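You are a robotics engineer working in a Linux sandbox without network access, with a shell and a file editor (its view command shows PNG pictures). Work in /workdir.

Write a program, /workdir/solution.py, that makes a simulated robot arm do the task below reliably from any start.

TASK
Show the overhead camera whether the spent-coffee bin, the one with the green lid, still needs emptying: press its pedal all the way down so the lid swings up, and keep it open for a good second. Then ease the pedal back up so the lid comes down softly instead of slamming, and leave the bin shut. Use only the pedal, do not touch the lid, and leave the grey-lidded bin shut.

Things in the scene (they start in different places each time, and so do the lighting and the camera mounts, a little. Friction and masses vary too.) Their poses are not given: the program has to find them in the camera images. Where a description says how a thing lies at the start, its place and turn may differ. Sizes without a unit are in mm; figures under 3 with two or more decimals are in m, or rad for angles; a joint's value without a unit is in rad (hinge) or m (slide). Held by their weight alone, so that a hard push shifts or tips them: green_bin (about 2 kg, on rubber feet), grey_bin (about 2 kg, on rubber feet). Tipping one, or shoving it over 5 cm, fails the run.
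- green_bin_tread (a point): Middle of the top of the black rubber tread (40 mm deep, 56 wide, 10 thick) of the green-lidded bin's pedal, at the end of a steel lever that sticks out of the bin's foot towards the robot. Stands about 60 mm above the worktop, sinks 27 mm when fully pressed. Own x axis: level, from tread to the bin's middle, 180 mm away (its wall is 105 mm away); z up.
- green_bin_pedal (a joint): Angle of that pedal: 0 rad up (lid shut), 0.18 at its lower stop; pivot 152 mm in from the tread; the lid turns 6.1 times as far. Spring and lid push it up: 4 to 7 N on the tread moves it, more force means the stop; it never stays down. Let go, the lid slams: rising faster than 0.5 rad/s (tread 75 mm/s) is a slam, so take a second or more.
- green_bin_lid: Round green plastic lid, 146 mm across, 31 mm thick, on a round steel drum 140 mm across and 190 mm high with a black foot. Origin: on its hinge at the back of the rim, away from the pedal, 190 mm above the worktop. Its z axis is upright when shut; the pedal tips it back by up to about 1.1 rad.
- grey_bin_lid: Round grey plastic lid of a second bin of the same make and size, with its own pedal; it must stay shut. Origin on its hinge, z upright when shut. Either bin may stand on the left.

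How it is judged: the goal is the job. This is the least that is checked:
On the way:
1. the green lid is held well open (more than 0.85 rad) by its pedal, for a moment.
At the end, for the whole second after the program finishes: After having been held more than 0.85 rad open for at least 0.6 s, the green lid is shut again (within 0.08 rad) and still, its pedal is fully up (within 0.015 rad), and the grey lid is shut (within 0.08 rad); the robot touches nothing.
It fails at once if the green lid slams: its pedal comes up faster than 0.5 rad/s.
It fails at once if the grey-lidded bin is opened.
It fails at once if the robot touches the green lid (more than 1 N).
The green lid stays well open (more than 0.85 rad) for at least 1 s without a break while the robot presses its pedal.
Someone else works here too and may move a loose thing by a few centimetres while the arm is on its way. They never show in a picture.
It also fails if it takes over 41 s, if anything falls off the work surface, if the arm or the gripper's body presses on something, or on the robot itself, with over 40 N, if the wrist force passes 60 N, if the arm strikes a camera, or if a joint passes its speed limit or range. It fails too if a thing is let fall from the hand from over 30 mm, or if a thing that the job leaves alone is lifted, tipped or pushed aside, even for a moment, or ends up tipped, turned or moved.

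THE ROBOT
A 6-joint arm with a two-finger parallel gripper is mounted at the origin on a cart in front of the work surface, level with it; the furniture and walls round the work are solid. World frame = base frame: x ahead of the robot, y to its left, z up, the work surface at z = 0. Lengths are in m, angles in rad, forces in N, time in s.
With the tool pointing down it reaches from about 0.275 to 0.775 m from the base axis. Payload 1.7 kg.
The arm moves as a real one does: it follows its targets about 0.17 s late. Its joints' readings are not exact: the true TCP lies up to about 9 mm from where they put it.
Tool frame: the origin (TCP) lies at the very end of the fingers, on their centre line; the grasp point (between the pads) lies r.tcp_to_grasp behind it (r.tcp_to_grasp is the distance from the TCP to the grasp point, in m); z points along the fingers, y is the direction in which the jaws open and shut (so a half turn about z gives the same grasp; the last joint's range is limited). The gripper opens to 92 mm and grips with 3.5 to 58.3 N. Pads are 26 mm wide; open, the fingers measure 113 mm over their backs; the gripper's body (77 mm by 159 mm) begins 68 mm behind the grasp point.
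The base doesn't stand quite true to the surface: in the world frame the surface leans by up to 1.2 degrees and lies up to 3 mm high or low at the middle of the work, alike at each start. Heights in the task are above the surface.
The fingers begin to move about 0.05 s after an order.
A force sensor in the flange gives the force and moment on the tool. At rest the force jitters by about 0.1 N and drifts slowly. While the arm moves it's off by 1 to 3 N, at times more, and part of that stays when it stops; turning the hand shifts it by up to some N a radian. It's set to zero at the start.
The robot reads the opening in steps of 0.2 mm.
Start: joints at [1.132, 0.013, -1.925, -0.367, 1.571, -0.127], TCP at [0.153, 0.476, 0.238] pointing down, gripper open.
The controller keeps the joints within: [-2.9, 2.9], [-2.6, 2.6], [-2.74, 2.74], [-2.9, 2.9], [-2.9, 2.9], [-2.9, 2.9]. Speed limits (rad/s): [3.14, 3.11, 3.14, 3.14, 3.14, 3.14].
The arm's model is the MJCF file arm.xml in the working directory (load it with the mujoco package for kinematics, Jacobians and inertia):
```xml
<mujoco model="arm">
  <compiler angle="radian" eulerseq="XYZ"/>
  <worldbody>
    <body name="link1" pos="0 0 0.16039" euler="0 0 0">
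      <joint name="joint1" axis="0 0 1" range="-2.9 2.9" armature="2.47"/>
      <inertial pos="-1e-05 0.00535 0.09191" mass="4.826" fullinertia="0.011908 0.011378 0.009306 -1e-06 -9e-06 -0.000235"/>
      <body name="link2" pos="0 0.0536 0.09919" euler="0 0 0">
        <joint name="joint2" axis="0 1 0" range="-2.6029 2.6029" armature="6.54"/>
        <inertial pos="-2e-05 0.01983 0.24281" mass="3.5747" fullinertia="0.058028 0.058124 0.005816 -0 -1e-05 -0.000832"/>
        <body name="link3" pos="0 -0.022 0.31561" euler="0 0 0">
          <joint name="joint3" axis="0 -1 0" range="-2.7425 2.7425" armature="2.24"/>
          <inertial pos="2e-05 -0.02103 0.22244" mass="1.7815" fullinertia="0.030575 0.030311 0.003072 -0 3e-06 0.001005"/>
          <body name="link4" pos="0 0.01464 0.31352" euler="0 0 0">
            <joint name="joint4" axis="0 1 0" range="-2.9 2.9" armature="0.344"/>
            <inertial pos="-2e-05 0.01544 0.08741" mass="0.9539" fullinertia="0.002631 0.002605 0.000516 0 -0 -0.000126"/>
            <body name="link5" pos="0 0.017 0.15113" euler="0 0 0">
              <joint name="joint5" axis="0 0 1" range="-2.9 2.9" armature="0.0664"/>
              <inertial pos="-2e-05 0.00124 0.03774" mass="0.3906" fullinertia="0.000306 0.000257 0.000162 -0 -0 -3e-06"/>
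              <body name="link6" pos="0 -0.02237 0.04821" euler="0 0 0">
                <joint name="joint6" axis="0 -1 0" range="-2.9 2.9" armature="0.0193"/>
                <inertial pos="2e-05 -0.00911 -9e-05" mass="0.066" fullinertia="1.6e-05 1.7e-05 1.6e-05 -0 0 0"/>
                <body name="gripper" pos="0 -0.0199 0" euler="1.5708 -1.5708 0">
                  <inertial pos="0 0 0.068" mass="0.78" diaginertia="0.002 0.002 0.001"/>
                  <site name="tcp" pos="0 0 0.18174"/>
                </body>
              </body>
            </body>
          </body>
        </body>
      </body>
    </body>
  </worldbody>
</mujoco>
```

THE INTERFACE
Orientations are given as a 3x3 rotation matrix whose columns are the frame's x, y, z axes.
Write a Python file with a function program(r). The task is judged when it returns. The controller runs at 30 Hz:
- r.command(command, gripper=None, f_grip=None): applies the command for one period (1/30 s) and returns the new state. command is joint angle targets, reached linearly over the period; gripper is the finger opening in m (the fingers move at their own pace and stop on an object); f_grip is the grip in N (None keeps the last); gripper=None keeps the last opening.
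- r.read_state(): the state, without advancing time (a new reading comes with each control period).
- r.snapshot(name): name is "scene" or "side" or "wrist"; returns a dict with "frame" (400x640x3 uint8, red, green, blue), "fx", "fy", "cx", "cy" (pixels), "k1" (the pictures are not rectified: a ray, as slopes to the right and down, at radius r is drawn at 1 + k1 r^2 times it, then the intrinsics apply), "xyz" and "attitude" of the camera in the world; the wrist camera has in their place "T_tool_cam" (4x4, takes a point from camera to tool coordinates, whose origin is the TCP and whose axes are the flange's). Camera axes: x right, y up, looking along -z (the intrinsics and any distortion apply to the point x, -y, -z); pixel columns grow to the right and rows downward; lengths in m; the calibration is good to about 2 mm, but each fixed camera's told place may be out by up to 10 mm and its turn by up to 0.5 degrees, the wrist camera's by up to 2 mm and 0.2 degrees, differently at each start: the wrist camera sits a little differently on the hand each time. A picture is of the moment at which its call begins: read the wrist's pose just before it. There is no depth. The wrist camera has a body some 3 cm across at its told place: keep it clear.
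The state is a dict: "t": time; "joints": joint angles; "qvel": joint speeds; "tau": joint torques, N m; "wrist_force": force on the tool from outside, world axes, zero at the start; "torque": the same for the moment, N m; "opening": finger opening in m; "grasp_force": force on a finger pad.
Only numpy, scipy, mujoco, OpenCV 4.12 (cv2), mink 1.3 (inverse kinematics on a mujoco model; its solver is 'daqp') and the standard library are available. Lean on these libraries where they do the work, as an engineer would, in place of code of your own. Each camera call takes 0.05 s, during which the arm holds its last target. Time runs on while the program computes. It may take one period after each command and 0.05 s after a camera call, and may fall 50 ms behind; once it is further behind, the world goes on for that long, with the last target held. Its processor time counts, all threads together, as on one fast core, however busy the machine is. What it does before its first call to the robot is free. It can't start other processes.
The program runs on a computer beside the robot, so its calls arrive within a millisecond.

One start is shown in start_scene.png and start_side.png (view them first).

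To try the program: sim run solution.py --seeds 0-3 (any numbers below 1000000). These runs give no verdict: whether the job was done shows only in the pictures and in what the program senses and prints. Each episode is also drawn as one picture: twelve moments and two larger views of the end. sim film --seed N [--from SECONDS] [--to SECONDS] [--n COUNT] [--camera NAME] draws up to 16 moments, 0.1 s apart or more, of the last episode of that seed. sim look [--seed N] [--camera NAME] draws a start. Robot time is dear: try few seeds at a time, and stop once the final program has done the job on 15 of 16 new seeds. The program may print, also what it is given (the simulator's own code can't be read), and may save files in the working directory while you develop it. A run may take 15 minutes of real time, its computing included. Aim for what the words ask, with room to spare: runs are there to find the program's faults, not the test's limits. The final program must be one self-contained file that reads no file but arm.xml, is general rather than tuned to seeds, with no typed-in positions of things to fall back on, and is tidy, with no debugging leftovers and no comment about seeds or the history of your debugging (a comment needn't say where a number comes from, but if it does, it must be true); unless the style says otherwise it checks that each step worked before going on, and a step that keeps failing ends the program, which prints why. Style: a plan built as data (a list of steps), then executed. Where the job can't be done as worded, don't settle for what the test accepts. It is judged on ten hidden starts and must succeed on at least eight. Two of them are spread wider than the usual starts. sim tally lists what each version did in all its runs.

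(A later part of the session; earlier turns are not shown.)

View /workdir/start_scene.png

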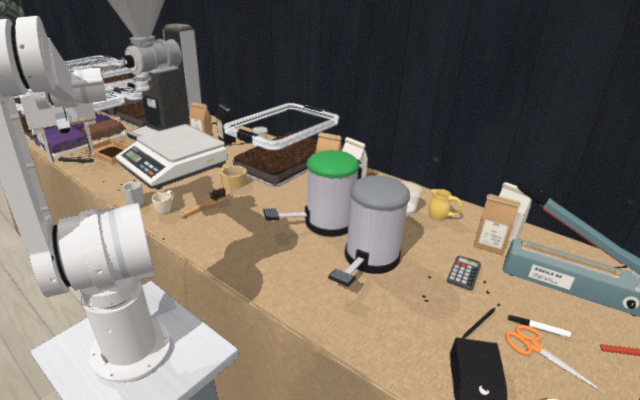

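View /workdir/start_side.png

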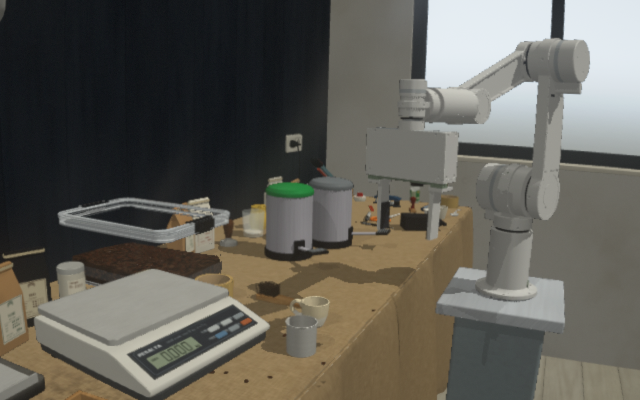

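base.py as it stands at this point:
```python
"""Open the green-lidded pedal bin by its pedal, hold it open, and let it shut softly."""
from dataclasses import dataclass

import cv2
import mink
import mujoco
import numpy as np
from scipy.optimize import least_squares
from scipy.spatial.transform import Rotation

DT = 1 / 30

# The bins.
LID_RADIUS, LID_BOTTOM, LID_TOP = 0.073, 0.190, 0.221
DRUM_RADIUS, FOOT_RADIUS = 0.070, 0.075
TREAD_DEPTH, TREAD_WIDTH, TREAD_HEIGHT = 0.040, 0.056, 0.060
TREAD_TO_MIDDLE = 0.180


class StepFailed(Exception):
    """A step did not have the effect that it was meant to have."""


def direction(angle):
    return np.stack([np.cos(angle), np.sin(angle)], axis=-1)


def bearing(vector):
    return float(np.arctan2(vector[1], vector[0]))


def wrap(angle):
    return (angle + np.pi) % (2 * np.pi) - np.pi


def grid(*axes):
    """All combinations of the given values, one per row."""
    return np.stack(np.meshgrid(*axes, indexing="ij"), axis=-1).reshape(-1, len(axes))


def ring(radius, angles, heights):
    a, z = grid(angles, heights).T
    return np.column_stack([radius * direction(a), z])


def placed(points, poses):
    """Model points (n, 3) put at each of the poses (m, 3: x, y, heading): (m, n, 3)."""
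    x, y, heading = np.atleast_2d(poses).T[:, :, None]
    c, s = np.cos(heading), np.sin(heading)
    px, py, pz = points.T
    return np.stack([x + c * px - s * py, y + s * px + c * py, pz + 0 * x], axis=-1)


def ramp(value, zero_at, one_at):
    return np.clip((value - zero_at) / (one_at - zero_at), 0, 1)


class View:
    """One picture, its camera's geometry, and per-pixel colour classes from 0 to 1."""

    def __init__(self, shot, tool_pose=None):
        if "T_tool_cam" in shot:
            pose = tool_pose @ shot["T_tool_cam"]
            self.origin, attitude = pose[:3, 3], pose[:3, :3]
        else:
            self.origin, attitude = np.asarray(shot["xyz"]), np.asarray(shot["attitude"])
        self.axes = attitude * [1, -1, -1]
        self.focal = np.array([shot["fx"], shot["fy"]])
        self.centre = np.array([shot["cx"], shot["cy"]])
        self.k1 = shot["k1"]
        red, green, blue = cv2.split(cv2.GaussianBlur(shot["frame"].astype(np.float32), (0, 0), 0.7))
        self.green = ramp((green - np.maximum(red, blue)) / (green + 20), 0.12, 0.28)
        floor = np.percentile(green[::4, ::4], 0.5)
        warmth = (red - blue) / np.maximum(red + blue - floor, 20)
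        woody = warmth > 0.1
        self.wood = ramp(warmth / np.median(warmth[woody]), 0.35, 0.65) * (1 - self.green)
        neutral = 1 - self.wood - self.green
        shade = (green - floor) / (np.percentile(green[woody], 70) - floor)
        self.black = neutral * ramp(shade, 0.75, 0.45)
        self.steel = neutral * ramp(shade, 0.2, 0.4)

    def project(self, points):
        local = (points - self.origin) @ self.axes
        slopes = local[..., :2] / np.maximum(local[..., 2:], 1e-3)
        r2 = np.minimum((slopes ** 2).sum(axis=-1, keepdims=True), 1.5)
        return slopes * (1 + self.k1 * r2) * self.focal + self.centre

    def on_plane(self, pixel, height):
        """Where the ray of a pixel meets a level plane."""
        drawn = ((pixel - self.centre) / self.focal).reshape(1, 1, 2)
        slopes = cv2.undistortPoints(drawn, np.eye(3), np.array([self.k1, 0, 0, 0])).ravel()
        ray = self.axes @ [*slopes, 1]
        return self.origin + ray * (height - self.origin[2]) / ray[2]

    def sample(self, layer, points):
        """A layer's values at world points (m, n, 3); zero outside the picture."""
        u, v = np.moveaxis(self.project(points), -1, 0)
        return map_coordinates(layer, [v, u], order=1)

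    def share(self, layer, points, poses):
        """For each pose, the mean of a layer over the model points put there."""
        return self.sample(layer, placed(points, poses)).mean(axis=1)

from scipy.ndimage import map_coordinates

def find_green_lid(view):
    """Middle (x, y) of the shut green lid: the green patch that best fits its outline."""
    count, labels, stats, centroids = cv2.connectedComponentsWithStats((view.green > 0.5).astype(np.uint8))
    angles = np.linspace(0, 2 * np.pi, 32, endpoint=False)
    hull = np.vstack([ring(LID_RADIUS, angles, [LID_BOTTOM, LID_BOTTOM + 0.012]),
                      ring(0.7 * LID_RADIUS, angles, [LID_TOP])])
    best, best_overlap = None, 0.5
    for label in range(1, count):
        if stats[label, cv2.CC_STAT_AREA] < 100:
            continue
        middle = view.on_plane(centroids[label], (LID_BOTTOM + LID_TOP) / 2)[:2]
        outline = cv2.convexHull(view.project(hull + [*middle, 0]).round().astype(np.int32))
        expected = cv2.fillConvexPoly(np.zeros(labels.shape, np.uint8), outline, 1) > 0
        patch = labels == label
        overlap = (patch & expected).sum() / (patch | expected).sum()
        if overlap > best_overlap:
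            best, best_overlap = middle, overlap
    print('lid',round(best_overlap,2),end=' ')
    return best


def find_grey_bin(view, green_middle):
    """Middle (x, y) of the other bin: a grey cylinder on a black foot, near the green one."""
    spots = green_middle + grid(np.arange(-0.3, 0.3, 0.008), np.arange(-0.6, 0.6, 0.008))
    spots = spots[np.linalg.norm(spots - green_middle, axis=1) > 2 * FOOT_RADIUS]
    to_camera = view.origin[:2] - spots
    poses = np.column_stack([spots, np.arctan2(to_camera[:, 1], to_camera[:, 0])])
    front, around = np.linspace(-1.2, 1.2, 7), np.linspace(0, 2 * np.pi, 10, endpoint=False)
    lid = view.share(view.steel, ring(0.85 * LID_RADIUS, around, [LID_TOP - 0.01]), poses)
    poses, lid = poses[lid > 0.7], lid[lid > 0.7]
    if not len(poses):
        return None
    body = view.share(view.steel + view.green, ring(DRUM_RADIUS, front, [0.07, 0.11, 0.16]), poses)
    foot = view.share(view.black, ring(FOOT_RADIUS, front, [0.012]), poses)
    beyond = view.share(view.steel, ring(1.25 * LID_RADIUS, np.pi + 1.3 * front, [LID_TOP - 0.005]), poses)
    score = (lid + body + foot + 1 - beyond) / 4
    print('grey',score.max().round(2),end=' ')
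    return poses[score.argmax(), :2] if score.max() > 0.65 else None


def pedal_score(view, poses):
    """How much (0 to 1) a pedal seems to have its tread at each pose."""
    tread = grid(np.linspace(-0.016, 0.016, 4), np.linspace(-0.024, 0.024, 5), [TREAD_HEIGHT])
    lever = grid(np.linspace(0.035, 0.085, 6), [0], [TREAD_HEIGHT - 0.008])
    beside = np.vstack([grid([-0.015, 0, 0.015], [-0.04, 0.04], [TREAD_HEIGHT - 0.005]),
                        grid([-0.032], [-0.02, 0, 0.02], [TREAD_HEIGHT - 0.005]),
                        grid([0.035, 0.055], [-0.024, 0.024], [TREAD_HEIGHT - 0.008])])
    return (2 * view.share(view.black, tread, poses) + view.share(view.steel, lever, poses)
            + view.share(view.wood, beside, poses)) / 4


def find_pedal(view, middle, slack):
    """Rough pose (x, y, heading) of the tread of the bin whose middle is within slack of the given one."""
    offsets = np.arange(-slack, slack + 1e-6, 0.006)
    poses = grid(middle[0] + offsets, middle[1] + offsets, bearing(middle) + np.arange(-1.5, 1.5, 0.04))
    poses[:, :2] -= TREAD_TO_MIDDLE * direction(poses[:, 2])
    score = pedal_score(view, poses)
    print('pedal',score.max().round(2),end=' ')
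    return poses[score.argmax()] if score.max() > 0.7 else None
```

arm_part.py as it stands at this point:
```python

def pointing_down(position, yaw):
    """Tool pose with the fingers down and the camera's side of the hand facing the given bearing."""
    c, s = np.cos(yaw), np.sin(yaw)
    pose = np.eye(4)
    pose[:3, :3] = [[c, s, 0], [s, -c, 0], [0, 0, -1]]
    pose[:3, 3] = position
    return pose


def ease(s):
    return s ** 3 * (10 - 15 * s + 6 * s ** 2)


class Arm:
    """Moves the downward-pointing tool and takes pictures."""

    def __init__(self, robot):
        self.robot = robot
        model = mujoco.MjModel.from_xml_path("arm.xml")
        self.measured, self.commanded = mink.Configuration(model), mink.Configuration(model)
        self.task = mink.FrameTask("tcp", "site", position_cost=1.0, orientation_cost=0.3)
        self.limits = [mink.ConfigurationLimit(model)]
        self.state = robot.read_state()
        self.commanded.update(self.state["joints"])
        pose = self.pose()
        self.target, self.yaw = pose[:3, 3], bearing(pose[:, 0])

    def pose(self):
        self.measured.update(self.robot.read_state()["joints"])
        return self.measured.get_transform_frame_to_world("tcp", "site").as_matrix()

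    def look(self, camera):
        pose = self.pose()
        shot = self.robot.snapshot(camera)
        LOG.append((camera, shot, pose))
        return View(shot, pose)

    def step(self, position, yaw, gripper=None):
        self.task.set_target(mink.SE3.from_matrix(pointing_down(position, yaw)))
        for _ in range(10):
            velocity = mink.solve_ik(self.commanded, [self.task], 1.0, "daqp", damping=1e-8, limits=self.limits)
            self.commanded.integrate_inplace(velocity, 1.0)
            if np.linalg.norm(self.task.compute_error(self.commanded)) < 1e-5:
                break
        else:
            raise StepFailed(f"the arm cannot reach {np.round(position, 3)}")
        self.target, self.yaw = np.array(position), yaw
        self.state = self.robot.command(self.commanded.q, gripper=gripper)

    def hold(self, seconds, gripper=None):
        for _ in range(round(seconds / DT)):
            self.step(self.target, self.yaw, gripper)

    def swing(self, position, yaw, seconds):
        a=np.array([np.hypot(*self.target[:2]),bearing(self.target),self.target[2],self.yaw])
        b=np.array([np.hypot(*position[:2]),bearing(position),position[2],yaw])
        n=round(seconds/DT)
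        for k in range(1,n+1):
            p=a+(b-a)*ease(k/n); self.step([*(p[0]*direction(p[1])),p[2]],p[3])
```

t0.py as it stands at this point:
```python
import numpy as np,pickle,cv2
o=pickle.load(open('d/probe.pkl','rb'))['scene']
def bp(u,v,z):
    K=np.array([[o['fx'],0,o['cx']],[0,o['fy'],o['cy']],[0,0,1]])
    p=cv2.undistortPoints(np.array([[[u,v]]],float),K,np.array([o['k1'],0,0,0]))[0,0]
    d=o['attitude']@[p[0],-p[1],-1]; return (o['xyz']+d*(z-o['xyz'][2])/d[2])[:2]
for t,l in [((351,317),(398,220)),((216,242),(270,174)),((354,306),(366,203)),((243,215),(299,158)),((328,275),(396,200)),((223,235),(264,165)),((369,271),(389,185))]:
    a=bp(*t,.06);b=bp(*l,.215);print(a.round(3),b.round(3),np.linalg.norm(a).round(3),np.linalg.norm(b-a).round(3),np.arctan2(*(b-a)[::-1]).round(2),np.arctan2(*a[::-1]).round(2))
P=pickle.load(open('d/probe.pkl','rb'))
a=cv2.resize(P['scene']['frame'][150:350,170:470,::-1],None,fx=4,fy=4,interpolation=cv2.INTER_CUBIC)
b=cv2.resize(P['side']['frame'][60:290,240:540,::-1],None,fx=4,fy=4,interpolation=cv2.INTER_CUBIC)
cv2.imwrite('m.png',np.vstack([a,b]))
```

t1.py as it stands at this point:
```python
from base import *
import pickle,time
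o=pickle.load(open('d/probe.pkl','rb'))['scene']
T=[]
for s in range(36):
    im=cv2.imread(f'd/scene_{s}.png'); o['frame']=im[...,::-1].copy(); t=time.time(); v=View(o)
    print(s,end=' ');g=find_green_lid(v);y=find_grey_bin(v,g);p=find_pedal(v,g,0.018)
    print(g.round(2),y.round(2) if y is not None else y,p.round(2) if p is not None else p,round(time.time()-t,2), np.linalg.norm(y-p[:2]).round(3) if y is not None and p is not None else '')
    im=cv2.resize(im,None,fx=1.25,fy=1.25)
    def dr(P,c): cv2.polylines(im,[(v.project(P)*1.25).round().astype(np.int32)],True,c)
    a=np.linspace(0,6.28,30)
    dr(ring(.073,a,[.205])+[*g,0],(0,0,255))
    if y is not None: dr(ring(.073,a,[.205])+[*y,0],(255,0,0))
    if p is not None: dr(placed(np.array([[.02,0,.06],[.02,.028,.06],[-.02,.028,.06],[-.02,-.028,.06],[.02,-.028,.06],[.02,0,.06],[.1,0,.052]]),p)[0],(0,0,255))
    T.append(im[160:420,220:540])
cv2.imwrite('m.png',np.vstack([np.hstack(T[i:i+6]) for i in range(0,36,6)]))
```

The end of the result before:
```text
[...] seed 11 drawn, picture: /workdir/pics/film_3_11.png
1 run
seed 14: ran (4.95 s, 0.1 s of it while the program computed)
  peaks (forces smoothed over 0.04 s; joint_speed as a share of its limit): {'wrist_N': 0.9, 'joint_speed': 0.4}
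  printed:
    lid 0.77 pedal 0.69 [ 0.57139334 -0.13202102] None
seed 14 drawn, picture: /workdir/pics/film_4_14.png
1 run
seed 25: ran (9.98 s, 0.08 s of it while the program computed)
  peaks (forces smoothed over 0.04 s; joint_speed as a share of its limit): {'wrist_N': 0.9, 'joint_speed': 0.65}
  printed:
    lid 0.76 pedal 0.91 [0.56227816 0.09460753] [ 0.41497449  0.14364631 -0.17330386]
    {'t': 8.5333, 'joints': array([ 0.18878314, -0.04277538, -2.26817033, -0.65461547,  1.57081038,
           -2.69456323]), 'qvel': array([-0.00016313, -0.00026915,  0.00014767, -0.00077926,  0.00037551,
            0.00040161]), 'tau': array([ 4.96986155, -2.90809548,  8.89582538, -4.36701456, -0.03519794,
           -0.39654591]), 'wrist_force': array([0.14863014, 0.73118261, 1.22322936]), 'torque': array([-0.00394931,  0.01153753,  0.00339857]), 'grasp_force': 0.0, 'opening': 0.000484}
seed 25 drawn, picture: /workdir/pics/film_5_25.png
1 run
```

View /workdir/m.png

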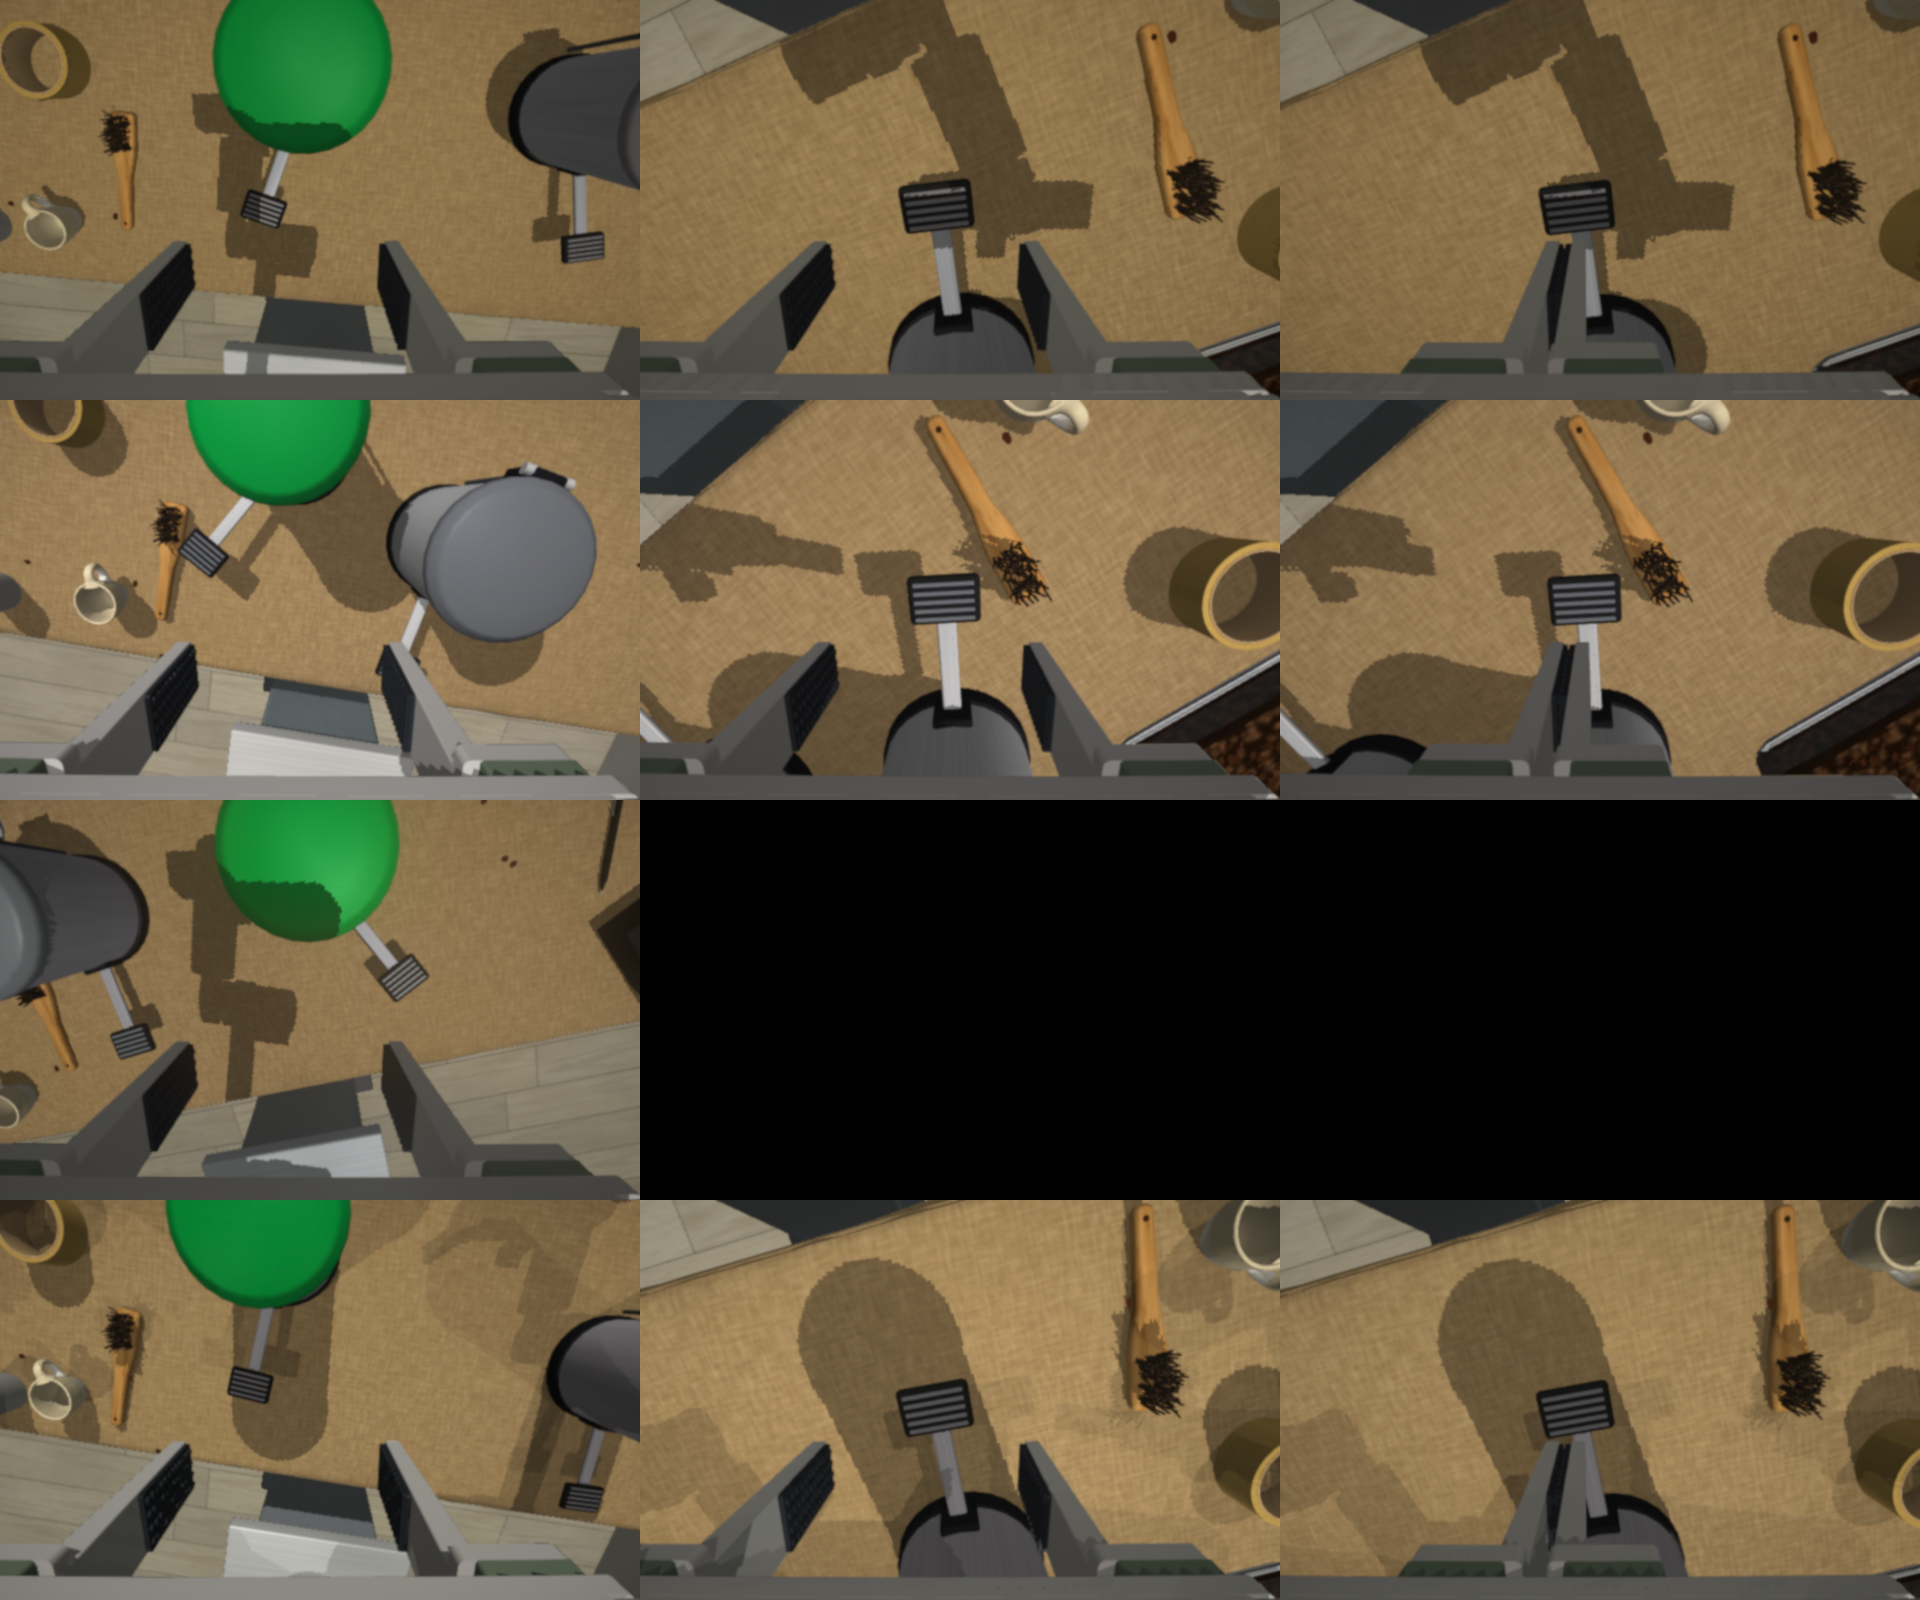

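```bash
cd /workdir; cat > solution.py <<'E'
"""Open the green-lidded bin by its pedal, hold it open, and let it shut softly.

The scene camera finds the two bins. The wrist camera finds the green bin's pedal from
above and measures it afresh at each stop on the way down, since the bin may be moved.
The shut fingers then press the tread until the force shows the pedal's stop, the fixed
cameras confirm that the lid is up, and the pedal is let up slowly. PLAN lists the steps.
"""
from dataclasses import dataclass
from typing import Callable

import cv2
import mink
import mujoco
import numpy as np
from scipy.ndimage import map_coordinates
from scipy.optimize import least_squares

DT = 1 / 30
TIME_LIMIT = 41.0
TRIES = 3

# The bins.
LID_RADIUS, LID_BOTTOM, LID_RIM, LID_TOP = 0.073, 0.184, 0.198, 0.215
HINGE_HEIGHT = 0.190
DRUM_RADIUS, FOOT_RADIUS = 0.070, 0.075
TREAD_DEPTH, TREAD_WIDTH, TREAD_THICKNESS, TREAD_HEIGHT = 0.040, 0.056, 0.010, 0.060
TREAD_TO_MIDDLE = 0.180
PEDAL_TRAVEL = 0.027
LID_WELL_OPEN = 0.85

# The robot.
FINGER_WIDTH, FINGER_THICKNESS, FINGER_LENGTH = 0.026, 0.0105, 0.0795
BODY_HALF_SIZE = np.array([0.0385, 0.0795])
CAMERA_RADIUS = 0.02
ARM_SIDE_OFFSET = 0.063     # how far the tool lies to the left of the first joint's bearing
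CAMERA_SWING = 2.55         # turned further from straight out, the camera gets under the wrist

# Motion.
SURVEY_HEIGHT, SURVEY_REACH = 0.35, 0.68
CLEAR_HEIGHT = 0.27         # fingertips above the lids
TRAVEL_SPEED, TURN_SPEED, APPROACH_SPEED = 0.35, 1.1, 0.11
PRESS_SPEED, CREEP_SPEED, RELEASE_SPEED = 0.012, 0.003, 0.010
SETTLE_TIME = 0.35
BUMP_FORCE, TOUCH_FORCE, STOP_FORCE = 10.0, 2.5, 9.0


class StepFailed(Exception):
    """A step did not have the effect that it was meant to have."""


# ---------------------------------------------------------------- geometry

def direction(angle):
    return np.stack([np.cos(angle), np.sin(angle)], axis=-1)


def bearing(vector):
    return np.arctan2(vector[..., 1], vector[..., 0])


def grid(*axes):
    """All combinations of the given values, one per row."""
    return np.stack(np.meshgrid(*axes, indexing="ij"), axis=-1).reshape(-1, len(axes))


def ring(radius, angles, heights):
    angle, z = grid(angles, heights).T
    return np.column_stack([radius * direction(angle), z])


def placed(points, poses):
    """Model points (n, 3) put at each of the poses (m, 3: x, y, heading), as (m, n, 3)."""
    x, y, heading = np.atleast_2d(poses).T[:, :, None]
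    c, s = np.cos(heading), np.sin(heading)
    px, py, pz = points.T
    return np.stack(np.broadcast_arrays(x + c * px - s * py, y + s * px + c * py, pz), axis=-1)


def ramp(value, zero_at, one_at):
    return np.clip((value - zero_at) / (one_at - zero_at), 0, 1)


def lid_shape(middle, heading=0.0, angle=0.0):
    """Points that span the lid of a bin, tipped back on its hinge by the given angle."""
    around = np.linspace(0, 2 * np.pi, 24, endpoint=False)
    shut = np.vstack([ring(LID_RADIUS, around, [LID_BOTTOM, LID_RIM]),
                      ring(0.6 * LID_RADIUS, around, [LID_TOP])])
    hinge = np.array([FOOT_RADIUS, 0, HINGE_HEIGHT])
    turn, _ = cv2.Rodrigues(np.array([0.0, angle, 0.0]))
    return placed((shut - hinge) @ turn.T + hinge, [*middle, heading])[0]


@dataclass
class Pedal:
    tread: np.ndarray       # middle of the tread's top
    heading: float          # from the tread to the bin's middle

    @property
    def bin_middle(self):
        return self.tread[:2] + TREAD_TO_MIDDLE * direction(self.heading)


# ---------------------------------------------------------------- seeing

class View:
    """A picture, its camera's geometry, and layers (0 to 1) saying what each pixel looks like."""

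    def __init__(self, shot, origin, attitude):
        self.origin, self.axes = np.asarray(origin), np.asarray(attitude) * [1, -1, -1]
        self.focal = np.array([shot["fx"], shot["fy"]])
        self.centre = np.array([shot["cx"], shot["cy"]])
        self.k1 = shot["k1"]
        red, green, blue = cv2.split(cv2.GaussianBlur(shot["frame"].astype(np.float32), (0, 0), 0.7))
        self.green = ramp((green - np.maximum(red, blue)) / (green + 20), 0.12, 0.28)
        # The worktop is warm in colour, lit or shaded, and sets the scale for the other layers.
        darkest = np.percentile(green[::4, ::4], 0.5)
        self.red_excess = red - blue
        warmth = self.red_excess / np.maximum(red + blue - darkest, 20)
        warm = warmth > 0.1
        self.wood = ramp(warmth / np.median(warmth[warm]), 0.35, 0.65) * (1 - self.green)
        self.neutral = 1 - self.wood - self.green
        shade = (green - darkest) / (np.percentile(green[warm], 70) - darkest)
        self.black = ramp(shade, 0.45, 0.25)
        self.steel = self.neutral * ramp(shade, 0.2, 0.35)

    def project(self, points):
        local = (points - self.origin) @ self.axes
        slopes = local[..., :2] / np.maximum(local[..., 2:], 1e-3)
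        r2 = np.minimum((slopes ** 2).sum(axis=-1, keepdims=True), 1.5)
        return slopes * (1 + self.k1 * r2) * self.focal + self.centre

    def on_plane(self, pixels, heights):
        """Where the rays of pixels (n, 2) reach the given height or heights."""
        drawn = ((pixels - self.centre) / self.focal).reshape(-1, 1, 2)
        slopes = cv2.undistortPoints(drawn, np.eye(3), np.array([self.k1, 0, 0, 0]))[:, 0]
        rays = np.column_stack([slopes, np.ones(len(slopes))]) @ self.axes.T
        return self.origin + rays * ((heights - self.origin[2]) / rays[:, 2])[:, None]

    def silhouette(self, points):
        """Mask of the pixels covered by the convex body that the points span."""
        outline = cv2.convexHull(self.project(points).round().astype(np.int32))
        return cv2.fillConvexPoly(np.zeros(self.green.shape, np.uint8), outline, 1) > 0

    def sample(self, layer, points):
        """A layer's values at world points; zero outside the picture."""
        u, v = np.moveaxis(self.project(points), -1, 0)
        return map_coordinates(layer, [v, u], order=1)

    def share(self, layer, points, poses):
        """For each pose, the mean of a layer over the model points put there."""
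        return self.sample(layer, placed(points, poses)).mean(axis=1)

    def blank_hand(self, tool_pose, opening, margin=0.002):
        """Make the pixels that show the gripper count neither for nor against a pedal."""
        both = np.array([-1, 1])
        across = opening / 2 + np.array([-margin, FINGER_THICKNESS + margin])
        boxes = [grid(both * FINGER_WIDTH / 2, side * across, [-FINGER_LENGTH, 0]) for side in both]
        boxes.append(grid(*np.outer(BODY_HALF_SIZE, both), [-1.5 * FINGER_LENGTH, -FINGER_LENGTH]))
        for box in boxes:
            hidden = self.silhouette(box @ tool_pose[:3, :3].T + tool_pose[:3, 3])
            self.wood[hidden] = self.neutral[hidden] = 0.5


def overlap(a, b):
    return np.count_nonzero(a & b) / max(np.count_nonzero(a | b), 1)


def find_green_bin(view):
    """Middle (x, y) of the green bin from afar: under the green patch most like a shut lid."""
    count, labels, stats, centroids = cv2.connectedComponentsWithStats((view.green > 0.5).astype(np.uint8))
    middles = view.on_plane(centroids, LID_RIM)[:, :2]
    fits = [overlap(labels == k, view.silhouette(lid_shape(middles[k])))
            if k and stats[k, cv2.CC_STAT_AREA] > 100 else 0 for k in range(count)]
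    if max(fits) < 0.4:
        raise StepFailed("no green lid in sight")
    return middles[np.argmax(fits)]


def find_grey_bin(view, green_middle):
    """Middle (x, y) of the other bin from afar: a grey cylinder on a black foot."""
    spots = green_middle + grid(np.arange(-0.35, 0.35, 0.008), np.arange(-0.7, 0.7, 0.008))
    spots = spots[np.linalg.norm(spots - green_middle, axis=1) > 2 * FOOT_RADIUS]
    poses = np.column_stack([spots, bearing(view.origin[:2] - spots)])
    front, around = np.linspace(-1.2, 1.2, 7), np.linspace(0, 2 * np.pi, 10, endpoint=False)
    lid = view.share(view.steel, ring(0.85 * LID_RADIUS, around, [LID_RIM]), poses)
    drum = view.share(view.steel + view.green, ring(DRUM_RADIUS, front, [0.04, 0.10, 0.16]), poses)
    foot = view.share(view.black, ring(FOOT_RADIUS, front, [0.012]), poses)
    beyond = view.share(view.steel, ring(1.3 * LID_RADIUS, np.pi + 1.3 * front, [LID_TOP]), poses)
    score = (lid + drum + foot + 0.5 * (1 - beyond)) / 3.5
    if score.max() < 0.65:
        raise StepFailed("no grey bin in sight")
    return spots[score.argmax()]


def find_lid_from_above(view):
    """Middle (x, y) of the green lid, from as much of its rim as is in the picture."""
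    contours, _ = cv2.findContours((view.green > 0.5).astype(np.uint8), cv2.RETR_EXTERNAL, cv2.CHAIN_APPROX_NONE)
    outline = max(contours, key=cv2.contourArea, default=np.empty((0, 1, 2)))[:, 0]
    outline = outline[((outline > 1) & (outline < np.array(view.green.shape[::-1]) - 2)).all(axis=1)]
    if len(outline) < 100:
        raise StepFailed("the green lid is not below the hand")
    rim = view.on_plane(outline, LID_RIM)[:, :2]
    return least_squares(lambda middle: np.linalg.norm(rim - middle, axis=1) - LID_RADIUS,
                         rim.mean(axis=0), loss="soft_l1", f_scale=0.002).x


def match_pedal(view, poses, height):
    """Of the candidate poses (x, y, heading), the one that looks most like a tread with its lever."""
    tread = grid([-0.016, 0, 0.016], np.linspace(-0.024, 0.024, 4), [height])
    lever = grid(np.linspace(0.03, 0.08, 4), [0], [height - 0.008])
    beside = np.vstack([grid([-0.014, 0.014], [-0.036, 0.036], [height]),
                        grid([-0.029, 0.029], [-0.022, 0.022], [height]),
                        [[-0.029, 0, height]]])
    score = (0.4 * view.share(view.neutral, tread, poses) + 0.2 * view.share(view.neutral, lever, poses)
             + 0.4 * view.share(view.wood, beside, poses))
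    if score.max() < 0.7:
        raise StepFailed("the pedal is not in sight")
    x, y, heading = poses[score.argmax()]
    return Pedal(np.array([x, y, height]), heading)


def fit_tread(view, pedal):
    """Refine a pedal's pose by fitting the tread's outline to its edges against the worktop."""
    side, along = grid(np.arange(4), np.linspace(-0.75, 0.75, 12)).T
    reach = np.where(side % 2, TREAD_WIDTH, TREAD_DEPTH) / 2
    half_length = np.where(side % 2, TREAD_DEPTH, TREAD_WIDTH) / 2
    turn = side * np.pi / 2
    normals = direction(pedal.heading + turn)
    spots = (pedal.tread[:2] + reach[:, None] * normals
             + (along * half_length)[:, None] * direction(pedal.heading + turn + np.pi / 2))
    # A side that faces the camera ends, in the picture, at its lower edge.
    drop = TREAD_THICKNESS * (((view.origin[:2] - spots) * normals).sum(axis=1) > 0)
    outwards = np.arange(-0.009, 0.0091, 0.00025)[:, None]
    lines = (np.column_stack([spots, pedal.tread[2] - drop])[:, None]
             + outwards * np.pad(normals, ((0, 0), (0, 1)))[:, None])
    wood, colour = view.sample(view.wood, lines), view.sample(view.red_excess, lines)
    seen = (wood[:, :8].mean(axis=1) < 0.3) & (wood[:, -8:].mean(axis=1) > 0.7)
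    if seen.sum() < 14:
        raise StepFailed("too little of the tread's outline shows")
    halfway = (colour[:, :8].mean(axis=1) + np.median(colour[:, -24:], axis=1)) / 2
    edges = view.project(lines[np.arange(len(lines)), (colour > halfway[:, None]).argmax(axis=1)])

    def misfit(guess):
        *middle, height, heading = guess
        offsets = view.on_plane(edges, height - drop)[:, :2] - middle
        gaps = (offsets * direction(heading + turn)).sum(axis=1) - reach
        return np.append(gaps[seen], 0.03 * (guess[:3] - pedal.tread))

    fit = least_squares(misfit, [*pedal.tread, pedal.heading], loss="soft_l1", f_scale=0.0004,
                        x_scale=[1, 1, 5, 30], gtol=1e-12)
    if np.median(np.abs(fit.fun)) > 0.0015 or abs(fit.x[2] - TREAD_HEIGHT) > 0.03:
        raise StepFailed("what was found does not have the tread's shape")
    return Pedal(fit.x[:3], fit.x[3])


def find_pedal(view, middle):
    """Rough pose of the pedal that sticks out from the bin with the given middle."""
    slack = np.linspace(-0.012, 0.012, 7)
    poses = grid(middle[0] + slack, middle[1] + slack, bearing(middle) + np.arange(-1.8, 1.8, 0.03))
    poses[:, :2] -= TREAD_TO_MIDDLE * direction(poses[:, 2])
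    return match_pedal(view, poses, TREAD_HEIGHT)


def follow_pedal(view, pedal):
    """Exact pose of a pedal that may have moved some centimetres since it was last seen."""
    shifts = grid(*[np.linspace(-0.06, 0.06, 25)] * 2, np.linspace(-0.36, 0.36, 9))
    shifts = shifts[np.linalg.norm(shifts[:, :2], axis=1) <= 0.06]
    rough = match_pedal(view, shifts + [*pedal.tread[:2], pedal.heading], pedal.tread[2])
    return fit_tread(view, fit_tread(view, rough))


def lid_angle(views, pedal):
    """The opening angle that best explains the green seen at the bin (good to about 0.15 rad)."""
    angles = np.arange(0, 1.35, 0.1)
    fits = np.zeros(len(angles))
    for view in views:
        shapes = [view.silhouette(lid_shape(pedal.bin_middle, pedal.heading, angle)) for angle in angles]
        nearby = cv2.dilate(np.any(shapes, axis=0).astype(np.uint8), np.ones((21, 21))) > 0
        green = (view.green > 0.5) & nearby
        fits += [overlap(green, shape) for shape in shapes]
    if fits.max() < 0.1:
        raise StepFailed("neither fixed camera sees the green lid")
    return angles[fits.argmax()]


# ---------------------------------------------------------------- moving

def straight_out(position):
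    """The hand's yaw over a position when the last joint is at zero."""
    return bearing(position) - np.arcsin(ARM_SIDE_OFFSET / np.hypot(*position[:2]))


class Arm:
    """The robot with its fingers pointing down; yaw is the bearing of the hand's camera side."""

    def __init__(self, robot):
        model = mujoco.MjModel.from_xml_path("arm.xml")
        self.measured, self.commanded = mink.Configuration(model), mink.Configuration(model)
        self.task = mink.FrameTask("tcp", "site", position_cost=1.0, orientation_cost=0.3)
        self.limits = [mink.ConfigurationLimit(model, min_distance_from_limits=0.03)]
        self.robot, self.state = robot, robot.read_state()
        self.commanded.update(self.state["joints"])
        pose = self.pose()
        self.target, self.yaw = pose[:3, 3], bearing(pose[:, 0])
        self.opening = self.state["opening"]
        self.camera_place = robot.snapshot("wrist")["T_tool_cam"][:2, 3] * [1, -1]

    def pose(self):
        self.state = self.robot.read_state()
        self.measured.update(self.state["joints"])
        return self.measured.get_transform_frame_to_world("tcp", "site").as_matrix()

    def height(self):
        return self.pose()[2, 3]

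    def force(self):
        return np.array(self.state["wrist_force"])

    def look(self, camera):
        pose = self.pose()
        shot = self.robot.snapshot(camera)
        if camera != "wrist":
            return View(shot, shot["xyz"], shot["attitude"])
        camera_pose = pose @ shot["T_tool_cam"]
        view = View(shot, camera_pose[:3, 3], camera_pose[:3, :3])
        view.blank_hand(pose, self.state["opening"])
        return view

    def command(self, position, yaw):
        """Send the tool to a nearby pose for one control period."""
        rotation = mink.SO3.from_rpy_radians(np.pi, 0.0, yaw)
        self.task.set_target(mink.SE3.from_rotation_and_translation(rotation, position))
        for _ in range(10):
            change = mink.solve_ik(self.commanded, [self.task], 1.0, "daqp", damping=1e-8, limits=self.limits)
            self.commanded.integrate_inplace(change, 1.0)
            if np.linalg.norm(self.task.compute_error(self.commanded)) < 1e-5:
                break
        else:
            self.commanded.update(self.state["joints"])
            raise StepFailed(f"the arm cannot reach {np.round(position, 3)}")
        self.target, self.yaw = position, yaw
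        self.state = self.robot.command(self.commanded.q, gripper=self.opening)

    def hold(self, seconds):
        """Stay put; returns the mean force of the last few periods."""
        forces = []
        for _ in range(round(seconds / DT)):
            self.command(self.target, self.yaw)
            forces.append(self.force())
        return np.mean(forces[-4:], axis=0)

    def rise(self, speed):
        """Move straight up (down, if the speed is negative) for one control period."""
        self.command(self.target + [0, 0, speed * DT], self.yaw)

    def move(self, position, yaw, speed, guarded=True):
        """Move smoothly, on an arc about the base; a guarded move stops if it meets anything."""
        position = np.asarray(position)
        start, end = (np.array([np.hypot(*p[:2]), bearing(p), p[2], turn])
                      for p, turn in ((self.target, self.yaw), (position, yaw)))
        distance = np.linalg.norm(position - self.target)
        seconds = max(distance / speed, abs(yaw - self.yaw) / TURN_SPEED, 2.5 * np.sqrt(distance), 0.2)
        free = self.force()
        for s in np.linspace(0, 1, round(seconds / DT) + 1)[1:]:
            radius, angle, z, turn = start + (end - start) * s ** 3 * (10 - 15 * s + 6 * s ** 2)
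            self.command(np.array([*(radius * direction(angle)), z]), turn)
            if guarded and np.linalg.norm(self.force() - free) > BUMP_FORCE:
                raise StepFailed("the hand met something on its way")


def roomiest_yaw(tread, bins, camera_place):
    """The yaw at which the gripper's body and camera, over the tread, best clear the bins."""
    yaws = straight_out(tread) - bearing(camera_place) + np.linspace(-CAMERA_SWING, CAMERA_SWING, 103)
    offsets = np.array([[*(middle - tread[:2]), 0] for middle in bins])
    local = placed(offsets, grid([0], [0], -yaws))[..., :2]
    to_body = np.linalg.norm(np.maximum(np.abs(local) - BODY_HALF_SIZE, 0), axis=-1)
    to_camera = np.linalg.norm(local - camera_place, axis=-1) - CAMERA_RADIUS
    room = np.minimum(to_body, to_camera).min(axis=1) - LID_RADIUS
    if room.max() < 0.008:
        raise StepFailed("there is no room for the hand over the pedal")
    return yaws[room.argmax()]


# ---------------------------------------------------------------- the job

class Job:
    """The steps, and what they have found out so far. Each raises StepFailed if it did not work."""

    def __init__(self, robot):
        self.arm = Arm(robot)
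        self.green = self.grey = self.pedal = None
        self.free_force = self.touch_height = None

    def push(self):
        """How hard the pedal pushes the fingers up."""
        return self.arm.force()[2] - self.free_force

    def seen_lid_angle(self):
        return lid_angle([self.arm.look("scene"), self.arm.look("side")], self.pedal)

    def leave_pedal(self):
        """Rise until clear of the tread, slowly enough for the lid to follow softly."""
        speed = 0.0
        while self.touch_height is not None and self.arm.target[2] < self.touch_height + 0.008:
            speed = min(speed + RELEASE_SPEED / 10, RELEASE_SPEED)
            self.arm.rise(speed)
        self.touch_height = None

    def lift(self, height):
        self.leave_pedal()
        if self.arm.target[2] < height:
            self.arm.move([*self.arm.target[:2], height], self.arm.yaw, TRAVEL_SPEED, guarded=False)

    def find_bins(self):
        view = self.arm.look("scene")
        self.green = find_green_bin(view)
        self.grey = find_grey_bin(view, self.green)

    def survey(self):
        """Look down on the green bin from just short of its middle, to see where its pedal points."""
        self.lift(SURVEY_HEIGHT)
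        reach = min(np.linalg.norm(self.green) - self.arm.camera_place[0] - 0.02, SURVEY_REACH)
        angle = bearing(self.green)
        self.arm.move([*(reach * direction(angle)), SURVEY_HEIGHT], angle, TRAVEL_SPEED)
        self.arm.hold(SETTLE_TIME)
        view = self.arm.look("wrist")
        self.green = find_lid_from_above(view)
        self.pedal = find_pedal(view, self.green)

    def line_up(self):
        """Shut the fingers and turn the hand while it is still above the lids."""
        yaw = roomiest_yaw(self.pedal.tread, [self.green, self.grey], self.arm.camera_place)
        self.arm.opening = 0.0
        self.arm.move([*self.pedal.tread[:2], CLEAR_HEIGHT], yaw, TRAVEL_SPEED)
        self.arm.hold(SETTLE_TIME)
        if self.arm.state["opening"] > 0.004:
            raise StepFailed("the fingers did not shut")
        self.pedal = follow_pedal(self.arm.look("wrist"), self.pedal)

    def hover(self, gap):
        """Go to a given gap above the tread, until a fresh look shows the tread right below."""
        for _ in range(TRIES):
            self.arm.move(self.pedal.tread + [0, 0, gap], self.arm.yaw, APPROACH_SPEED)
            self.free_force = self.arm.hold(SETTLE_TIME)[2]
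            self.pedal = follow_pedal(self.arm.look("wrist"), self.pedal)
            if np.linalg.norm(self.pedal.tread[:2] - self.arm.target[:2]) < 0.004:
                return
        raise StepFailed("the tread does not stay below the fingers")

    def touch(self):
        """Go down until the tread pushes back."""
        self.touch_height = self.arm.target[2]
        while self.push() < TOUCH_FORCE:
            if self.arm.target[2] < self.pedal.tread[2] - 0.018:
                raise StepFailed("the fingers did not meet the tread")
            self.arm.rise(-PRESS_SPEED)
        self.touch_height = self.arm.height()

    def press(self):
        """Press on to the pedal's stop, creeping at the end: a hard push would tip the bin."""
        while self.push() < STOP_FORCE:
            to_go = self.arm.target[2] - (self.touch_height - PEDAL_TRAVEL)
            if to_go < -0.010:
                raise StepFailed("the pedal's stop was not felt")
            self.arm.rise(-np.interp(to_go, [0.005, 0.010], [CREEP_SPEED, PRESS_SPEED]))
        travel = self.touch_height - self.arm.height()
        if travel < 0.75 * PEDAL_TRAVEL:
            raise StepFailed(f"the pedal stuck after {1000 * travel:.0f} mm")

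    def keep_open(self, seconds):
        if self.arm.hold(seconds)[2] - self.free_force < TOUCH_FORCE:
            raise StepFailed("the fingers lost the pedal")
        if self.seen_lid_angle() < LID_WELL_OPEN:
            raise StepFailed("the green lid is not well open")

    def release(self):
        self.leave_pedal()
        if self.arm.hold(SETTLE_TIME)[2] - self.free_force > TOUCH_FORCE:
            self.touch_height = self.arm.target[2]
            raise StepFailed("something still pushes on the fingers")

    def withdraw(self):
        self.lift(CLEAR_HEIGHT)
        self.arm.hold(SETTLE_TIME)
        if self.seen_lid_angle() > 0.25:
            raise StepFailed("the green lid did not shut")


@dataclass(frozen=True)
class Step:
    name: str
    action: Callable
    arguments: tuple
    seconds: float          # about how long it takes
    retry_from: str         # the step to go back to if it fails


PLAN = [
    Step("find the bins", Job.find_bins, (), 0.3, "find the bins"),
    Step("find the pedal", Job.survey, (), 4.0, "find the pedal"),
    Step("line up", Job.line_up, (), 3.0, "find the pedal"),
    Step("come closer", Job.hover, (0.100,), 1.5, "find the pedal"),
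    Step("hover over the tread", Job.hover, (0.020,), 1.3, "come closer"),
    Step("touch the tread", Job.touch, (), 2.0, "come closer"),
    Step("press to the stop", Job.press, (), 4.0, "come closer"),
    Step("keep the lid open", Job.keep_open, (2.0,), 2.2, "come closer"),
    Step("ease the pedal up", Job.release, (), 4.0, "ease the pedal up"),
    Step("withdraw", Job.withdraw, (), 1.8, "withdraw"),
]


def program(r):
    job = Job(r)
    names = [step.name for step in PLAN]
    failures = dict.fromkeys(names, 0)
    index = 0
    while index < len(PLAN):
        step = PLAN[index]
        try:
            step.action(job, *step.arguments)
            index += 1
        except StepFailed as reason:
            print(f"'{step.name}' failed: {reason}")
            failures[step.name] += 1
            job.leave_pedal()
            index = names.index(step.retry_from)
            out_of_time = job.arm.state["t"] + sum(s.seconds for s in PLAN[index:]) > TIME_LIMIT
            if out_of_time or failures[step.name] == TRIES:
                print("giving up:", "no time for another try" if out_of_time else "it keeps failing")
                job.lift(CLEAR_HEIGHT)
                return
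    print("done: the green lid was held open and is shut again")
E
cat > t2.py <<'E'
from solution import *
import pickle,glob,os,time
np.set_printoptions(precision=4,suppress=True)
def V(c,s,p,op=.092):
    if c!='wrist': return View(s,s['xyz'],s['attitude'])
    T=p@s['T_tool_cam'];v=View(s,T[:3,3],T[:3,:3]);v.blank_hand(p,op);return v
for f in sorted(glob.glob('d/log_*'),key=os.path.getmtime):
    L=pickle.load(open(f,'rb'));v=V(*L[0]);g=find_green_bin(v);print(f,g,find_grey_bin(v,g))
    w=V(*L[2]);g=find_lid_from_above(w);p=find_pedal(w,g);print(g,p)
    for i in range(3,min(6,len(L))):
        t=time.time();p=follow_pedal(V(*L[i],0 if i==5 else .092),p);print(p,p.bin_middle,time.time()-t)
    if len(L)>6: print(lid_angle([V(*L[6]),V(*L[7])],p))
o=pickle.load(open('d/probe.pkl','rb'))['scene']
for s in range(36):
    o['frame']=cv2.imread(f'd/scene_{s}.png')[...,::-1];v=V('s',o,0);g=find_green_bin(v);print(s,g.round(2),find_grey_bin(v,g).round(2),round(overlap(v.green>.5,v.silhouette(lid_shape(g))),2),end=' | ' if s%3<2 else '\n')
E
python t2.py
cat > tail.py <<'E'

import pickle
_prog=program
def program(r):
    np.set_printoptions(precision=4,suppress=True)
    LOG=[];TR=[];cur=['']
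    oc=Arm.command
    def command(self,p,y):
        oc(self,p,y); TR.append((cur[0],self.state['t'],p[2],self.height(),*self.force()))
    Arm.command=command
    class R:
        def __getattr__(s,n): return getattr(r,n)
        def snapshot(s,n):
            st=r.read_state(); o=r.snapshot(n); LOG.append((cur[0],n,o,st)); return o
    def wrapa(st):
        def f(job,*a):
            cur[0]=st.name; st.action(job,*a)
            x={'find the bins':lambda:(job.green,job.grey),'find the pedal':lambda:(job.green,job.pedal.tread,round(job.pedal.heading,2)),'touch the tread':lambda:(round(job.touch_height,4),job.arm.state['joints'].round(2)),'press to the stop':lambda:(round(job.touch_height-job.arm.height(),4),round(job.push(),1)),'keep the lid open':lambda:(round(job.push(),1),),'ease the pedal up':lambda:(round(job.push(),1),),'withdraw':lambda:()}.get(st.name,lambda:(job.pedal.tread,round(job.pedal.heading,3)))()
            print('%.1f'%job.arm.state['t'],st.name,*x)
        return Step(st.name,f,st.arguments,st.seconds,st.retry_from)
    PLAN[:]=[wrapa(s) for s in PLAN]
    ol=Job.seen_lid_angle
    def sl(self):
        a=ol(self);print('   lid',a);return a
    Job.seen_lid_angle=sl
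    try: _prog(R())
    finally: pickle.dump((LOG,TR),open('d/last.pkl','wb'))
E
cat > go.sh <<'E'
cat solution.py tail.py > dbg.py
for s in "$@"; do sim run dbg.py --seeds $s; mv d/last.pkl d/run_$s.pkl; done
E
```

```text
d/log_191275.pkl [0.6184 0.0639] [ 0.6044 -0.2921]
[0.6035 0.0501] Pedal(tread=array([0.4318, 0.0929, 0.06  ]), heading=np.float64(-0.21723860729183903))
Pedal(tread=array([0.4344, 0.0923, 0.0544]), heading=np.float64(-0.2549183284089632)) [0.6086 0.0469] 0.041222572326660156
Pedal(tread=array([0.4352, 0.0922, 0.0556]), heading=np.float64(-0.2605331037740868)) [0.6091 0.0459] 0.03699827194213867
Pedal(tread=array([0.4352, 0.0923, 0.0566]), heading=np.float64(-0.25300900044452407)) [0.6095 0.0472] 0.036952972412109375
0.0
d/log_191513.pkl [0.5825 0.1079] [ 0.5125 -0.0961]
[0.606  0.1189] Pedal(tread=array([0.4557, 0.2086, 0.06  ]), heading=np.float64(-0.4962149313019676))
Pedal(tread=array([0.4614, 0.2125, 0.045 ]), heading=np.float64(-0.5501496702157672)) [0.6149 0.1184] 0.030829429626464844
Pedal(tread=array([0.4609, 0.2123, 0.0516]), heading=np.float64(-0.556473870135655)) [0.6137 0.1173] 0.03648018836975098
Pedal(tread=array([0.4608, 0.2124, 0.0522]), heading=np.float64(-0.5541875577818592)) [0.6138 0.1177] 0.03358316421508789
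0.0
d/log_173603.pkl [ 0.5839 -0.1242] [0.5939 0.1838]
[ 0.5783 -0.1407] Pedal(tread=array([ 0.4188, -0.2281,  0.06  ]), heading=np.float64(0.4813074475813464))
d/log_187675.pkl [0.575  0.1067] [ 0.513  -0.3453]
[0.593  0.1319] Pedal(tread=array([0.4176, 0.1425, 0.06  ]), heading=np.float64(-0.0810855130821932))
Pedal(tread=array([0.4191, 0.1414, 0.0532]), heading=np.float64(-0.07652940035686888)) [0.5985 0.1277] 0.03697991371154785
Pedal(tread=array([0.4196, 0.1416, 0.0553]), heading=np.float64(-0.07445553025053168)) [0.5991 0.1282] 0.03855013847351074
Pedal(tread=array([0.4196, 0.1416, 0.0564]), heading=np.float64(-0.06552121710424871)) [0.5992 0.1299] 0.040587425231933594
0.0
0 [0.7  0.12] [ 0.72 -0.24] 0.8 | 1 [ 0.57 -0.18] [0.7  0.13] 0.8 | 2 [0.7  0.17] [ 0.68 -0.16] 0.81
3 [ 0.59 -0.17] [0.6  0.19] 0.79 | 4 [0.69 0.23] [ 0.63 -0.23] 0.8 | 5 [ 0.54 -0.28] [0.56 0.12] 0.79
6 [0.63 0.09] [ 0.7  -0.18] 0.8 | 7 [ 0.56 -0.23] [0.67 0.07] 0.78 | 8 [0.63 0.09] [ 0.7  -0.19] 0.79
9 [ 0.64 -0.2 ] [0.63 0.18] 0.8 | 10 [0.66 0.1 ] [ 0.63 -0.26] 0.81 | 11 [0.66 0.14] [ 0.55 -0.08] 0.8
12 [ 0.71 -0.14] [0.62 0.32] 0.8 | 13 [ 0.71 -0.07] [0.76 0.18] 0.8 | 14 [ 0.59 -0.12] [0.6  0.19] 0.79
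15 [0.64 0.11] [ 0.65 -0.25] 0.79 | 16 [ 0.61 -0.12] [0.67 0.07] 0.79 | 17 [0.69 0.13] [ 0.55 -0.29] 0.8
18 [ 0.62 -0.19] [0.64 0.2 ] 0.79 | 19 [ 0.55 -0.28] [0.6  0.23] 0.77 | 20 [ 0.61 -0.19] [0.64 0.07] 0.8
21 [0.7  0.03] [ 0.65 -0.15] 0.79 | 22 [ 0.58 -0.24] [0.66 0.01] 0.79 | 23 [0.74 0.06] [ 0.63 -0.15] 0.8
24 [ 0.6  -0.12] [0.57 0.23] 0.79 | 25 [0.59 0.11] [ 0.52 -0.33] 0.78 | 26 [0.63 0.13] [ 0.66 -0.17] 0.81
27 [ 0.69 -0.19] [0.67 0.22] 0.8 | 28 [0.61 0.12] [ 0.66 -0.09] 0.8 | 29 [0.64 0.15] [ 0.66 -0.15] 0.8
30 [0.67 0.14] [ 0.67 -0.2 ] 0.8 | 31 [ 0.61 -0.11] [0.62 0.08] 0.8 | 32 [ 0.68 -0.19] [0.67 0.04] 0.8
33 [ 0.73 -0.17] [0.65 0.05] 0.8 | 34 [0.63 0.23] [ 0.64 -0.2 ] 0.79 | 35 [ 0.72 -0.15] [0.62 0.02] 0.8
```

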